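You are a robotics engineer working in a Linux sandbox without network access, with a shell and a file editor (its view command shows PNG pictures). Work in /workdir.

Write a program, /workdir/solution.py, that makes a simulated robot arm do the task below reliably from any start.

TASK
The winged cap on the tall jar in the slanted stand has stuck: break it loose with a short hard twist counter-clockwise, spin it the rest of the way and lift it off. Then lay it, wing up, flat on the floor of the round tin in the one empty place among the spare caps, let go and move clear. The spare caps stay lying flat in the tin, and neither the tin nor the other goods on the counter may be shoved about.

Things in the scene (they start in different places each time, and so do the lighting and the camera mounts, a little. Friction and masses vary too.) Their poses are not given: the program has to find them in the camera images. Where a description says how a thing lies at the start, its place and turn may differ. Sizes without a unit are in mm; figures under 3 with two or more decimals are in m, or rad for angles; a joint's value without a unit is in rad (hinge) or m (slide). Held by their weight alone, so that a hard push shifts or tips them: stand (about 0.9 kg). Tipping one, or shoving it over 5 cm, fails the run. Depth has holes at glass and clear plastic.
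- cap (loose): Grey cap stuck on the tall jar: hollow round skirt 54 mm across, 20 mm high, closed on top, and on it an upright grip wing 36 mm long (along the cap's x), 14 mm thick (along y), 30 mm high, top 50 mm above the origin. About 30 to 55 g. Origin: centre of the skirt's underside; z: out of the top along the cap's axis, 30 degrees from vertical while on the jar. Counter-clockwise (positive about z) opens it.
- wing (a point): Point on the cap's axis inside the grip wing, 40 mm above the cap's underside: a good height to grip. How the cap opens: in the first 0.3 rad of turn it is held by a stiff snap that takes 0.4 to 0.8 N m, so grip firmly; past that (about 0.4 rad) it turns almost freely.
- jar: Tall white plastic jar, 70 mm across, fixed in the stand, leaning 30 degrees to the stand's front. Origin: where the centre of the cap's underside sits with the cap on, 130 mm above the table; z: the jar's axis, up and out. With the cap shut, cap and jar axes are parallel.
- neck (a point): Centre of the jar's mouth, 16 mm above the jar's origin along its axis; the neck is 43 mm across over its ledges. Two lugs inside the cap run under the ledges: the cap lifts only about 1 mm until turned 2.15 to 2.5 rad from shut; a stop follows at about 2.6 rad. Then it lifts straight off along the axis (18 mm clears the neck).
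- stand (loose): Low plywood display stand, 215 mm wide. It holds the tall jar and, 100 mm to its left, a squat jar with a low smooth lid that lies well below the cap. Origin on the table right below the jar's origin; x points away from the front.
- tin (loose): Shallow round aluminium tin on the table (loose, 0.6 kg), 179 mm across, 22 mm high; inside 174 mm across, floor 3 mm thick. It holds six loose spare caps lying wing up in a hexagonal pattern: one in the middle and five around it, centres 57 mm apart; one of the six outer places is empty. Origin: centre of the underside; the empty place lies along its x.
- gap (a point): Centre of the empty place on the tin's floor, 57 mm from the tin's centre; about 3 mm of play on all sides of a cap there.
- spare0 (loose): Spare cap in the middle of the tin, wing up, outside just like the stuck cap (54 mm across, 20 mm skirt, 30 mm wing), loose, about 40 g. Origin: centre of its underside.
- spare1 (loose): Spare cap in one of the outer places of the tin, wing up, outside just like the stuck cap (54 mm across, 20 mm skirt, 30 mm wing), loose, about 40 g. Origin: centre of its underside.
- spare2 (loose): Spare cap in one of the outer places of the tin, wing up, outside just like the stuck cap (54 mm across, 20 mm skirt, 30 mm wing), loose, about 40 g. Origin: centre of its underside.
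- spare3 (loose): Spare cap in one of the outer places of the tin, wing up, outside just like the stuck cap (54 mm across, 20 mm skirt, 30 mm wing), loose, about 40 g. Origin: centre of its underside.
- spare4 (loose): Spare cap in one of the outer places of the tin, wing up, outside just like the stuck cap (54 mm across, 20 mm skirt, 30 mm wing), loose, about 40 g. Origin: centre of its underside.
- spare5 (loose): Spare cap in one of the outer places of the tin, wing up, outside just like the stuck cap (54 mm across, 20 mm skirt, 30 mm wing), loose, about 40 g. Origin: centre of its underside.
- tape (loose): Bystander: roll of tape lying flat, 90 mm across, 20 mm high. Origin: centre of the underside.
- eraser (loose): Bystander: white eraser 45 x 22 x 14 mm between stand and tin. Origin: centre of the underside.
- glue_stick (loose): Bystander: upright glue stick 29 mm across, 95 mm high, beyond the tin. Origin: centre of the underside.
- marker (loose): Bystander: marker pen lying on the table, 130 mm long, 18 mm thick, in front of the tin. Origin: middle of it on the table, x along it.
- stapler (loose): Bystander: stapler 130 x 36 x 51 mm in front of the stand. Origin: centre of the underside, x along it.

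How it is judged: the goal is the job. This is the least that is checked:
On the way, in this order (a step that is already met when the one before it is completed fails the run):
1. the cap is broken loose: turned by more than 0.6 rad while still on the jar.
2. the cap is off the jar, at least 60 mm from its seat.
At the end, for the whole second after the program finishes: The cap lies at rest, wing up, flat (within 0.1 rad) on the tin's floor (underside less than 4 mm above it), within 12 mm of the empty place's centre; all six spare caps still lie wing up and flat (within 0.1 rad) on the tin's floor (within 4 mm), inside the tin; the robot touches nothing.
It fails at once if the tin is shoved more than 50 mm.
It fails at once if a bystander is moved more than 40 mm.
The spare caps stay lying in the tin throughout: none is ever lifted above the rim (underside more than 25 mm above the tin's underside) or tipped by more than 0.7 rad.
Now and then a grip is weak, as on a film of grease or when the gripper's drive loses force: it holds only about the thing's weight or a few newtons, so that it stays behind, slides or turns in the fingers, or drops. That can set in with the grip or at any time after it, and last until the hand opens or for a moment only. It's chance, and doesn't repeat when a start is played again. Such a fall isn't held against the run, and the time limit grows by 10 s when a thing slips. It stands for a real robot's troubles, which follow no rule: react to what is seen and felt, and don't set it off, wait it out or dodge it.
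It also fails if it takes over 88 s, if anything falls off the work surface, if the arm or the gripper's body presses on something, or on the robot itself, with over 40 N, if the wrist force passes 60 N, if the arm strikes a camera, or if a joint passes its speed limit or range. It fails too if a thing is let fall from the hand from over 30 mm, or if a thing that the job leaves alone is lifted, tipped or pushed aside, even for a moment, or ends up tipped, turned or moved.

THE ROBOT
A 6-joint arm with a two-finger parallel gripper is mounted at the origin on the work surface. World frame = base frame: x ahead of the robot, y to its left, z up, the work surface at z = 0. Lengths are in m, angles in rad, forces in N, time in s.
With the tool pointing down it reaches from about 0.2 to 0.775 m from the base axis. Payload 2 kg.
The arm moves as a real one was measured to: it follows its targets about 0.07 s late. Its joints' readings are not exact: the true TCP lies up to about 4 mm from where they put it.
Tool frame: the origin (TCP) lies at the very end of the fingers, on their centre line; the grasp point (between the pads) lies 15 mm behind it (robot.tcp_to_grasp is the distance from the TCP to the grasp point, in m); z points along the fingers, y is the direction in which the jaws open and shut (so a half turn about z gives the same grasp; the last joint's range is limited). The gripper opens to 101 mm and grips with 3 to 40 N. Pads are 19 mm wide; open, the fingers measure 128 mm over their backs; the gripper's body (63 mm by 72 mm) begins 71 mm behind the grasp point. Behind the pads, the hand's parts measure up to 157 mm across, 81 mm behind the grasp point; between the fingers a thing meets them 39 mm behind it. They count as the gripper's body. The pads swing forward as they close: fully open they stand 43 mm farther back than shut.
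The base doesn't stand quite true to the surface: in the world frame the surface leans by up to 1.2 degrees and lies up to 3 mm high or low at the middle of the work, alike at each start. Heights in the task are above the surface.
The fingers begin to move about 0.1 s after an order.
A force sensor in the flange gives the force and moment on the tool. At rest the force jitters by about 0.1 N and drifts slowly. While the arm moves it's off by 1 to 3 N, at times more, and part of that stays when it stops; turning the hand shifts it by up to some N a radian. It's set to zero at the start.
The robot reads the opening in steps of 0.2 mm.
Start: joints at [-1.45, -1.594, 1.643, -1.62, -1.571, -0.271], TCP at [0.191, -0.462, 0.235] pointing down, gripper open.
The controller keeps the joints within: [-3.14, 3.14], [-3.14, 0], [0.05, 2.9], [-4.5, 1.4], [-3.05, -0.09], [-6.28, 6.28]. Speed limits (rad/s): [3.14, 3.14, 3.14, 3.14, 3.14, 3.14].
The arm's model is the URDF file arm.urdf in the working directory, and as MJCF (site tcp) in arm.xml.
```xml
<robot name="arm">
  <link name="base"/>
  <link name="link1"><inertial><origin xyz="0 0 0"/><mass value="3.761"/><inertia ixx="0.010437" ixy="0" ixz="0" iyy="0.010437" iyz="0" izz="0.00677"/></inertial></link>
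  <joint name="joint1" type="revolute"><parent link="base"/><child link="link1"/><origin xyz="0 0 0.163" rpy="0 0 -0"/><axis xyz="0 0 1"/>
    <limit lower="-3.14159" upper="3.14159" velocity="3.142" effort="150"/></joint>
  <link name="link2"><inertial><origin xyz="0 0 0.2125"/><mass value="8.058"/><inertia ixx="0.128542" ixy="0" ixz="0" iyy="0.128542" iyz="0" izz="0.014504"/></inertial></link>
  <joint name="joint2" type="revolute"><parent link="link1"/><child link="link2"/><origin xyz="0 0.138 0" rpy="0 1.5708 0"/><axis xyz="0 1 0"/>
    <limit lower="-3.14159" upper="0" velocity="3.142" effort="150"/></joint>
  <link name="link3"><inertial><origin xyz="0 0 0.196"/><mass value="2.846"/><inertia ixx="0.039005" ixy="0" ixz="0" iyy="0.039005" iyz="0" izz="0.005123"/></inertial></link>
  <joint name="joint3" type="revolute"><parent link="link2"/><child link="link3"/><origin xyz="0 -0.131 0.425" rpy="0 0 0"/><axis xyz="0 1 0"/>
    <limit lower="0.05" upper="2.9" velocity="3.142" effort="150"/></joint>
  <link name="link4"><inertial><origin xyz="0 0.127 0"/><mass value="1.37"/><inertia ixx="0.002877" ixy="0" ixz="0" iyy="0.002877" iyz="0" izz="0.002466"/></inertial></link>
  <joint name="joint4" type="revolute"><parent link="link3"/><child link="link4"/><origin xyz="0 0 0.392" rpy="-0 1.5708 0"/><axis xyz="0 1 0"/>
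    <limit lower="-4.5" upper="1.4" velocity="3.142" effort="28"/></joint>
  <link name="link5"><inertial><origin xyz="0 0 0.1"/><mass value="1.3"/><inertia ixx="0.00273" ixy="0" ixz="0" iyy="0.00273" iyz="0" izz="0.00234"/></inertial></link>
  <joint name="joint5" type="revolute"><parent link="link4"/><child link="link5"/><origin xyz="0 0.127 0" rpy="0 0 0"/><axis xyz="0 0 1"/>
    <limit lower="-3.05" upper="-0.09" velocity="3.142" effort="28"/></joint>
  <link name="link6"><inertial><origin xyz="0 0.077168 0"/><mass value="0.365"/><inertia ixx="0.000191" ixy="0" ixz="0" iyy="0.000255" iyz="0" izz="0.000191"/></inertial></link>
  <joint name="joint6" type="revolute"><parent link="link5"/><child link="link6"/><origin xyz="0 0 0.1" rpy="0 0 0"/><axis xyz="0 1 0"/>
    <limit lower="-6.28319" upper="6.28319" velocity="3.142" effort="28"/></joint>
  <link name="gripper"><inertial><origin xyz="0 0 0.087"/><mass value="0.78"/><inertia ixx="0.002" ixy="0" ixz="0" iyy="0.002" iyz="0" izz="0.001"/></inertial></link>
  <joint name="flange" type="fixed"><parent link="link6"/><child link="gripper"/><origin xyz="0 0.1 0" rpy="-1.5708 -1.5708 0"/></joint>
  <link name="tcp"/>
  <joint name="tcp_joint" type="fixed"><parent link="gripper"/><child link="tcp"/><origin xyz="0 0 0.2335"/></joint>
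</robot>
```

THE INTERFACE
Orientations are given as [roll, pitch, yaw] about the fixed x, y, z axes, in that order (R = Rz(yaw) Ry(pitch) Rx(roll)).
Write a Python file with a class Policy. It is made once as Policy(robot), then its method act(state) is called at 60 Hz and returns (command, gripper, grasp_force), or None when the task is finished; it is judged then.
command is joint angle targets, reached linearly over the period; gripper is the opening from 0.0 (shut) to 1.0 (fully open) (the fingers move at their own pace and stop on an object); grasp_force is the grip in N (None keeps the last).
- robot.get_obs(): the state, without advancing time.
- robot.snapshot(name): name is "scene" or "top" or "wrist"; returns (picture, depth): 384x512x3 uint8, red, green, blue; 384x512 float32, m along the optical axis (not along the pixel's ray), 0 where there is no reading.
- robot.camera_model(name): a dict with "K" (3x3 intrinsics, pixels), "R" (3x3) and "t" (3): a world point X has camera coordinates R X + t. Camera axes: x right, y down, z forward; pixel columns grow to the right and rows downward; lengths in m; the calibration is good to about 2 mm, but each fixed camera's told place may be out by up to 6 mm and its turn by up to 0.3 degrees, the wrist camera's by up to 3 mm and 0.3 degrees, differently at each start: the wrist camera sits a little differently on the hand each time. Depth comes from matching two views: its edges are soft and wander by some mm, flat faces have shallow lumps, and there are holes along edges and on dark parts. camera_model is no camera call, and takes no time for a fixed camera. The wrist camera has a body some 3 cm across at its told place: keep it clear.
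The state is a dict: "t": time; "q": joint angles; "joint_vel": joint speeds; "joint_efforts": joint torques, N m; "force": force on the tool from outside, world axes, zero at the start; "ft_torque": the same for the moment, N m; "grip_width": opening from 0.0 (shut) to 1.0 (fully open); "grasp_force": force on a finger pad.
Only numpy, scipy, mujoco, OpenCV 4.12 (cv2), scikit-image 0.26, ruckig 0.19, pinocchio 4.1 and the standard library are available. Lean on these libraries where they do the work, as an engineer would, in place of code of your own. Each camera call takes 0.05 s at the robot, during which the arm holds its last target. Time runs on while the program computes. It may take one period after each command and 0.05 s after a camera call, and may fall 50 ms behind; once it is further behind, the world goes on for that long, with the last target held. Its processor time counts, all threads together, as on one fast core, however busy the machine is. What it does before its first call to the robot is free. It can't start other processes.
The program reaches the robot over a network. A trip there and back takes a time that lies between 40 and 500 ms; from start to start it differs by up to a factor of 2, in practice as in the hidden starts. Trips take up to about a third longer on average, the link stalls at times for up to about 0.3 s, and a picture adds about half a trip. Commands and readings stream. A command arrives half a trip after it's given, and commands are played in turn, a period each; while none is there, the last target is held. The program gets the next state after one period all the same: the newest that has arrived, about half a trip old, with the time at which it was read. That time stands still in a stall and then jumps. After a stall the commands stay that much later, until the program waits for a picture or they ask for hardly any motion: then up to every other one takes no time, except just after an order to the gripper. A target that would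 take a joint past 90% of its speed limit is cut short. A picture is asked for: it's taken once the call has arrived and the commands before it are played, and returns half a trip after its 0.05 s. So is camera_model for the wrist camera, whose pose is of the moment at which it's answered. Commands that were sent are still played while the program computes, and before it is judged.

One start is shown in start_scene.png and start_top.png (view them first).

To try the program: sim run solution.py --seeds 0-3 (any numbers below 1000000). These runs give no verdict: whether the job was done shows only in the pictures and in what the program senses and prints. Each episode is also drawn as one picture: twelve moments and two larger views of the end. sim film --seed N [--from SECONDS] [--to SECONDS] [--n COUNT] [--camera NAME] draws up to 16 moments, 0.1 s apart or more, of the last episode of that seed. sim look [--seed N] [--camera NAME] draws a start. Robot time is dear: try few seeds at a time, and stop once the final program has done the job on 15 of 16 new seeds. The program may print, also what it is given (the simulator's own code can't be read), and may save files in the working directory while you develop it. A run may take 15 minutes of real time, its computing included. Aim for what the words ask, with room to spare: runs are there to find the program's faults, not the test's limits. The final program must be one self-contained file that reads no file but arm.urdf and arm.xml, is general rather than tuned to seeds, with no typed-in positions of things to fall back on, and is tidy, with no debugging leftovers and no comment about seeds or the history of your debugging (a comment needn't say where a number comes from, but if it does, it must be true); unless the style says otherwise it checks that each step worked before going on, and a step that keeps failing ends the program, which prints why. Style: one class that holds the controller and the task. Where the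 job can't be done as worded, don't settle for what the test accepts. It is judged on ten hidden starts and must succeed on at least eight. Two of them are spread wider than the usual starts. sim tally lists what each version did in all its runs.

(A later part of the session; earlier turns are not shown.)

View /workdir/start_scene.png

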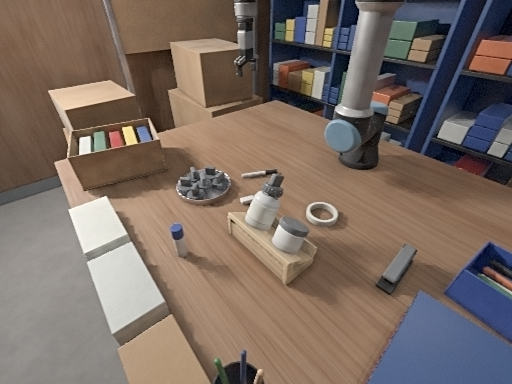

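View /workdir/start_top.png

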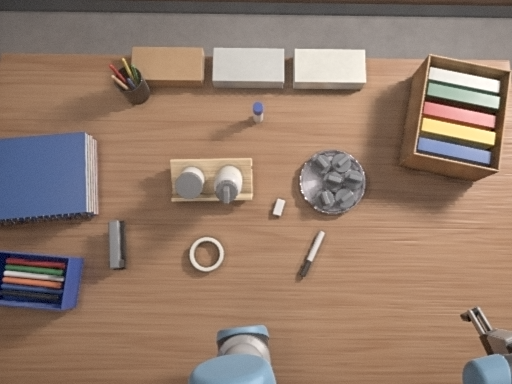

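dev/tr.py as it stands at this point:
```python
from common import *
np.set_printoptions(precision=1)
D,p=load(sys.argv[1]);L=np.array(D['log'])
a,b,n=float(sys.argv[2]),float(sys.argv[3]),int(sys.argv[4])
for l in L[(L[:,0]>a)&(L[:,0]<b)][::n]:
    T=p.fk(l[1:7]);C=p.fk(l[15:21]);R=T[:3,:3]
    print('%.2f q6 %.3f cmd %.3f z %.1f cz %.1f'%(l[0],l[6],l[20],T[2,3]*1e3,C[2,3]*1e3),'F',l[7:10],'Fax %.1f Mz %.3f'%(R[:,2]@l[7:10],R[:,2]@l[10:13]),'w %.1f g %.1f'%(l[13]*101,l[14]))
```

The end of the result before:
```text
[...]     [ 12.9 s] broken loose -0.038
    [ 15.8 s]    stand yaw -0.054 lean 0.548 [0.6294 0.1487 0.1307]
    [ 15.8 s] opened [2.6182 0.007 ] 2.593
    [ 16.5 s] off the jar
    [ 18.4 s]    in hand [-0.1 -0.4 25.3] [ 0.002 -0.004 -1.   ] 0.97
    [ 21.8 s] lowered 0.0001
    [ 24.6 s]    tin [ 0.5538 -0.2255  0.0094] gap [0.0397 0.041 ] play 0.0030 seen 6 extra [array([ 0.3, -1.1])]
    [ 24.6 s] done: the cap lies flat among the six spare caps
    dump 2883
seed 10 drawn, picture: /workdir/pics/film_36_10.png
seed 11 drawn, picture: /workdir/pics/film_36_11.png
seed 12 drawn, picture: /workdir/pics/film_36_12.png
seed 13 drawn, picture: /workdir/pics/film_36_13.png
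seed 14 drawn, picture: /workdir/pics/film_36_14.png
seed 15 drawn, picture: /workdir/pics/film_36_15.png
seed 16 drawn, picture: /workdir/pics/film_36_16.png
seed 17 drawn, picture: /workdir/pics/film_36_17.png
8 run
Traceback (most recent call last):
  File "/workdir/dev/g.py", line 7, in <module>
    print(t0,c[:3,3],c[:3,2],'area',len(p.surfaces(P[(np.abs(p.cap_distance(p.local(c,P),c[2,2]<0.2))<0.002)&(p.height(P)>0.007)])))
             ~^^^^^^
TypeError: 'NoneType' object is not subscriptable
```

```bash
cd /workdir; python dev/tr.py 0536 9.4 11 8; echo; python dev/tr.py 0536 14 15.5 8;echo; python dev/tr.py 0536 18.8 22 12; echo; python dev/tr.py 0762 14.5 16.6 10; echo; python dev/tr.py 0762 20.3 25 12
```

```text
9.41 q6 3.448 cmd 3.444 z 174.5 cz 165.0 F [-3.2  3.6  0.2] Fax -2.2 Mz 0.058 w 45.0 g 0.0
9.53 q6 3.445 cmd 3.441 z 169.0 cz 157.3 F [-2.7  3.7 -1. ] Fax -0.9 Mz 0.054 w 45.0 g 0.0
9.68 q6 3.442 cmd 3.439 z 160.9 cz 152.3 F [-2.   3.8 -0.2] Fax -1.3 Mz 0.060 w 45.0 g 0.0
9.81 q6 3.440 cmd 3.438 z 154.4 cz 151.0 F [-2.2  2.6 -0.5] Fax -1.0 Mz 0.057 w 45.0 g 0.0
9.94 q6 3.439 cmd 3.438 z 151.3 cz 151.0 F [-3.5  2.7 -0.1] Fax -2.0 Mz 0.051 w 45.0 g 0.0
10.07 q6 3.438 cmd 3.438 z 151.0 cz 151.0 F [-3.9  3.2 -0.5] Fax -1.9 Mz 0.061 w 43.0 g 0.0
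10.21 q6 3.438 cmd 3.438 z 151.0 cz 151.0 F [-3.2  2.9 -0. ] Fax -1.9 Mz 0.055 w 26.1 g 0.0
10.34 q6 3.438 cmd 3.438 z 151.3 cz 151.0 F [-5.2  3.7  1.6] Fax -4.4 Mz 0.075 w 12.7 g 35.6
10.47 q6 3.438 cmd 3.438 z 151.3 cz 150.8 F [-4.2  3.7  1.2] Fax -3.6 Mz 0.070 w 12.7 g 35.5
10.60 q6 3.438 cmd 3.438 z 151.1 cz 150.4 F [-2.8  3.4 -0.8] Fax -1.1 Mz 0.085 w 13.6 g 10.9
10.74 q6 3.438 cmd 3.438 z 150.6 cz 150.4 F [-2.4  3.3 -0.5] Fax -1.2 Mz 0.083 w 13.6 g 10.2
10.88 q6 3.438 cmd 3.438 z 150.4 cz 150.4 F [-2.4  2.6 -0.8] Fax -0.8 Mz 0.043 w 25.0 g 0.0

14.02 q6 3.449 cmd 3.444 z 166.3 cz 154.9 F [-2.5  4.   0.7] Fax -2.3 Mz 0.066 w 45.0 g 0.0
14.14 q6 3.446 cmd 3.443 z 158.9 cz 151.4 F [-2.9  2.9 -0.7] Fax -1.2 Mz 0.041 w 45.0 g 0.0
14.28 q6 3.444 cmd 3.443 z 152.8 cz 150.9 F [-3.   4.  -0.7] Fax -1.4 Mz 0.065 w 45.0 g 0.0
14.41 q6 3.443 cmd 3.443 z 150.9 cz 150.9 F [-3.2  2.6 -0.5] Fax -1.4 Mz 0.042 w 45.0 g 0.0
14.55 q6 3.443 cmd 3.443 z 150.9 cz 150.9 F [-2.6  2.4 -0.2] Fax -1.4 Mz 0.047 w 37.7 g 0.0
14.68 q6 3.443 cmd 3.443 z 151.0 cz 150.9 F [-2.7  2.5  0. ] Fax -1.7 Mz 0.046 w 20.8 g 0.0
14.82 q6 3.443 cmd 3.443 z 151.2 cz 150.9 F [-3.9  2.4  2.1] Fax -4.0 Mz 0.059 w 12.7 g 35.8
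14.95 q6 3.443 cmd 3.443 z 151.2 cz 150.4 F [-4.   2.5  2. ] Fax -4.0 Mz 0.058 w 12.7 g 35.8
15.08 q6 3.443 cmd 3.443 z 151.1 cz 149.7 F [-6.6  2.7  5.5] Fax -8.3 Mz 0.045 w 12.7 g 36.4
15.22 q6 3.443 cmd 3.443 z 150.4 cz 149.3 F [-3.2  2.6  0.3] Fax -2.1 Mz 0.048 w 13.8 g 7.9
15.35 q6 3.443 cmd 3.443 z 149.5 cz 149.3 F [-2.7  2.8 -0.1] Fax -1.6 Mz 0.059 w 14.0 g 2.8
15.47 q6 3.443 cmd 3.443 z 149.3 cz 149.3 F [-2.8  3.  -0. ] Fax -1.7 Mz 0.051 w 20.0 g 0.0

18.82 q6 3.434 cmd 3.431 z 157.5 cz 151.2 F [-3.   2.9 -0.1] Fax -1.8 Mz 0.065 w 45.0 g 0.0
19.02 q6 3.431 cmd 3.431 z 151.2 cz 150.9 F [-2.9  3.2 -0.9] Fax -1.0 Mz 0.065 w 45.0 g 0.0
19.21 q6 3.431 cmd 3.431 z 150.9 cz 150.9 F [-2.2  3.1 -0.6] Fax -0.9 Mz 0.057 w 37.7 g 0.0
19.41 q6 3.431 cmd 3.431 z 151.0 cz 150.9 F [-5.8  2.6  4.1] Fax -6.7 Mz 0.081 w 13.2 g 24.2
19.61 q6 3.431 cmd 3.431 z 151.1 cz 150.8 F [-3.7  3.1  1.6] Fax -3.6 Mz 0.073 w 12.7 g 36.0
19.81 q6 3.431 cmd 3.431 z 151.1 cz 149.8 F [-6.2  3.5  4.1] Fax -7.0 Mz 0.061 w 12.7 g 36.5
20.02 q6 3.431 cmd 3.431 z 150.9 cz 149.0 F [-8.   2.6 10.1] Fax -12.9 Mz 0.031 w 12.7 g 37.3
20.22 q6 3.431 cmd 3.431 z 150.8 cz 148.3 F [-9.2  3.3 13.8] Fax -16.9 Mz 0.026 w 12.7 g 37.9
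20.42 q6 3.431 cmd 3.431 z 150.7 cz 147.9 F [-10.4   3.2  16.5] Fax -19.8 Mz 0.016 w 12.7 g 38.4
20.61 q6 3.431 cmd 3.431 z 150.6 cz 147.5 F [-11.2   3.2  18.8] Fax -22.1 Mz 0.013 w 12.7 g 38.7
20.82 q6 3.431 cmd 3.431 z 150.6 cz 147.3 F [-11.7   3.7  20.9] Fax -24.2 Mz 0.014 w 12.7 g 38.9
21.01 q6 3.431 cmd 3.423 z 150.6 cz 147.2 F [-10.8   4.2  21. ] Fax -24.0 Mz 0.031 w 12.7 g 39.0
21.22 q6 3.416 cmd 3.164 z 150.5 cz 147.2 F [-12.2   4.9  23. ] Fax -26.4 Mz 0.135 w 12.7 g 39.3
21.42 q6 3.169 cmd 2.856 z 149.8 cz 147.2 F [-3.2  0.5 14.4] Fax -14.1 Mz 0.665 w 12.7 g 39.2
21.61 q6 2.874 cmd 2.802 z 150.2 cz 147.8 F [-3.7 -3.1 15.6] Fax -14.9 Mz 0.001 w 12.7 g 37.6
21.81 q6 2.805 cmd 2.636 z 150.4 cz 151.2 F [-3.9 -2.5 11.7] Fax -11.7 Mz 0.054 w 12.7 g 37.1

14.53 q6 1.241 cmd 0.956 z 153.1 cz 153.1 F [-0.4  0.7 -0.6] Fax 0.3 Mz -0.009 w 12.7 g 34.9
14.68 q6 1.011 cmd 0.833 z 153.2 cz 153.1 F [-0.2 -1.  -0.6] Fax 0.5 Mz 0.029 w 12.7 g 34.9
14.86 q6 0.856 cmd 0.796 z 153.2 cz 153.1 F [ 0.1 -0.5  0.5] Fax -0.3 Mz 0.016 w 12.7 g 34.9
15.02 q6 0.802 cmd 0.795 z 153.2 cz 153.1 F [ 0.7 -1.5 -0.3] Fax 0.7 Mz 0.034 w 12.7 g 34.9
15.19 q6 0.795 cmd 0.795 z 153.2 cz 153.3 F [ 0.7 -1.3 -0.7] Fax 1.1 Mz 0.038 w 12.7 g 34.9
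15.35 q6 0.795 cmd 0.796 z 153.3 cz 154.9 F [ 0.6 -1.8 -0.6] Fax 1.0 Mz 0.042 w 12.7 g 34.9
15.53 q6 0.796 cmd 0.797 z 154.4 cz 156.6 F [ 0.1 -0.2 -1.4] Fax 1.3 Mz 0.017 w 13.4 g 14.6
15.68 q6 0.796 cmd 0.797 z 156.2 cz 158.3 F [ 0.8  0.7 -0.5] Fax 0.8 Mz -0.000 w 12.1 g 42.7
15.85 q6 0.797 cmd 0.797 z 157.9 cz 158.3 F [ 0.7 -0.3 -1.6] Fax 1.8 Mz 0.029 w 12.1 g 42.8
16.24 q6 0.797 cmd 0.797 z 158.4 cz 157.2 F [-0.  -0.1 -1.3] Fax 1.1 Mz 0.007 w 12.1 g 42.8
16.41 q6 0.797 cmd 0.795 z 158.1 cz 153.4 F [-0.2 -0.   0.4] Fax -0.4 Mz 0.016 w 12.1 g 42.9
16.58 q6 0.795 cmd 0.795 z 154.8 cz 153.1 F [-9.1 -0.5 13.7] Fax -16.3 Mz -0.024 w 12.1 g 45.2

20.32 q6 0.801 cmd 0.801 z 152.5 cz 152.3 F [ 0.3 -0.4 -0.1] Fax 0.2 Mz 0.019 w 45.0 g 0.0
20.52 q6 0.801 cmd 0.801 z 152.3 cz 152.3 F [ 0.  -0.1 -0.1] Fax 0.1 Mz 0.017 w 34.7 g 0.0
20.72 q6 0.801 cmd 0.801 z 152.5 cz 152.3 F [-4.5 -0.   3.2] Fax -5.1 Mz -0.003 w 12.7 g 35.0
20.92 q6 0.801 cmd 0.796 z 152.5 cz 152.4 F [-3.4 -0.2  2.7] Fax -4.0 Mz -0.013 w 12.7 g 34.9
21.11 q6 0.796 cmd 0.783 z 152.6 cz 152.7 F [-1.5 -0.3  0.9] Fax -1.5 Mz 0.027 w 12.7 g 34.5
21.32 q6 0.784 cmd 0.783 z 152.7 cz 152.7 F [-0.  -0.3 -0.7] Fax 0.6 Mz 0.012 w 12.7 g 34.5
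21.52 q6 0.783 cmd 0.784 z 152.7 cz 154.0 F [-0.  -0.1 -0.5] Fax 0.4 Mz 0.027 w 12.7 g 34.5
21.73 q6 0.784 cmd 0.785 z 154.1 cz 156.0 F [ 0.6 -0.8  0.1] Fax 0.3 Mz 0.043 w 12.7 g 34.8
21.93 q6 0.785 cmd 0.785 z 155.9 cz 157.8 F [ 1.4  0.2 -1.1] Fax 1.6 Mz 0.014 w 12.7 g 34.8
22.11 q6 0.785 cmd 0.785 z 157.7 cz 157.8 F [ 0.9  0.3 -0.9] Fax 1.2 Mz 0.013 w 12.7 g 34.8
22.56 q6 0.785 cmd 0.788 z 157.9 cz 163.4 F [ 1.1 -0.4 -0.7] Fax 1.2 Mz 0.023 w 12.7 g 34.8
22.76 q6 0.788 cmd 0.796 z 163.5 cz 181.9 F [-0.2 -0.1 -1.8] Fax 1.4 Mz 0.012 w 12.7 g 34.8
22.96 q6 0.796 cmd 0.802 z 182.0 cz 194.0 F [-0.1  0.1 -0.9] Fax 0.7 Mz 0.024 w 12.7 g 34.8
23.16 q6 0.802 cmd 0.786 z 194.0 cz 194.6 F [-0.5 -0.6 -1.1] Fax 0.7 Mz 0.014 w 12.7 g 34.8
23.35 q6 0.780 cmd 0.569 z 194.5 cz 193.8 F [-1.1  1.9 -0. ] Fax -0.7 Mz -0.003 w 12.7 g 34.8
23.55 q6 0.560 cmd 0.171 z 193.3 cz 181.6 F [-0.7  1.9 -1.3] Fax 0.7 Mz 0.000 w 12.7 g 34.8
23.75 q6 0.194 cmd -0.148 z 182.8 cz 148.8 F [-1.1 -0.9  0.6] Fax -0.9 Mz 0.028 w 12.7 g 34.8
23.96 q6 -0.138 cmd -0.301 z 150.2 cz 113.2 F [-0.2 -2.7 -0. ] Fax -0.0 Mz 0.013 w 13.8 g 3.4
24.16 q6 -0.296 cmd -0.337 z 114.0 cz 100.2 F [-1.  -1.1 -0.4] Fax 0.3 Mz -0.020 w 12.1 g 43.1
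24.34 q6 -0.335 cmd -0.338 z 100.4 cz 100.1 F [ 0.9 -0.9  0.2] Fax -0.1 Mz 0.023 w 12.1 g 43.1
24.77 q6 -0.338 cmd -0.338 z 100.1 cz 99.4 F [ 0.4 -1.1  0.3] Fax -0.3 Mz 0.032 w 12.1 g 43.1
24.98 q6 -0.338 cmd -0.342 z 99.0 cz 73.8 F [ 0.1 -0.6  0.3] Fax -0.3 Mz 0.021 w 12.1 g 43.1
```

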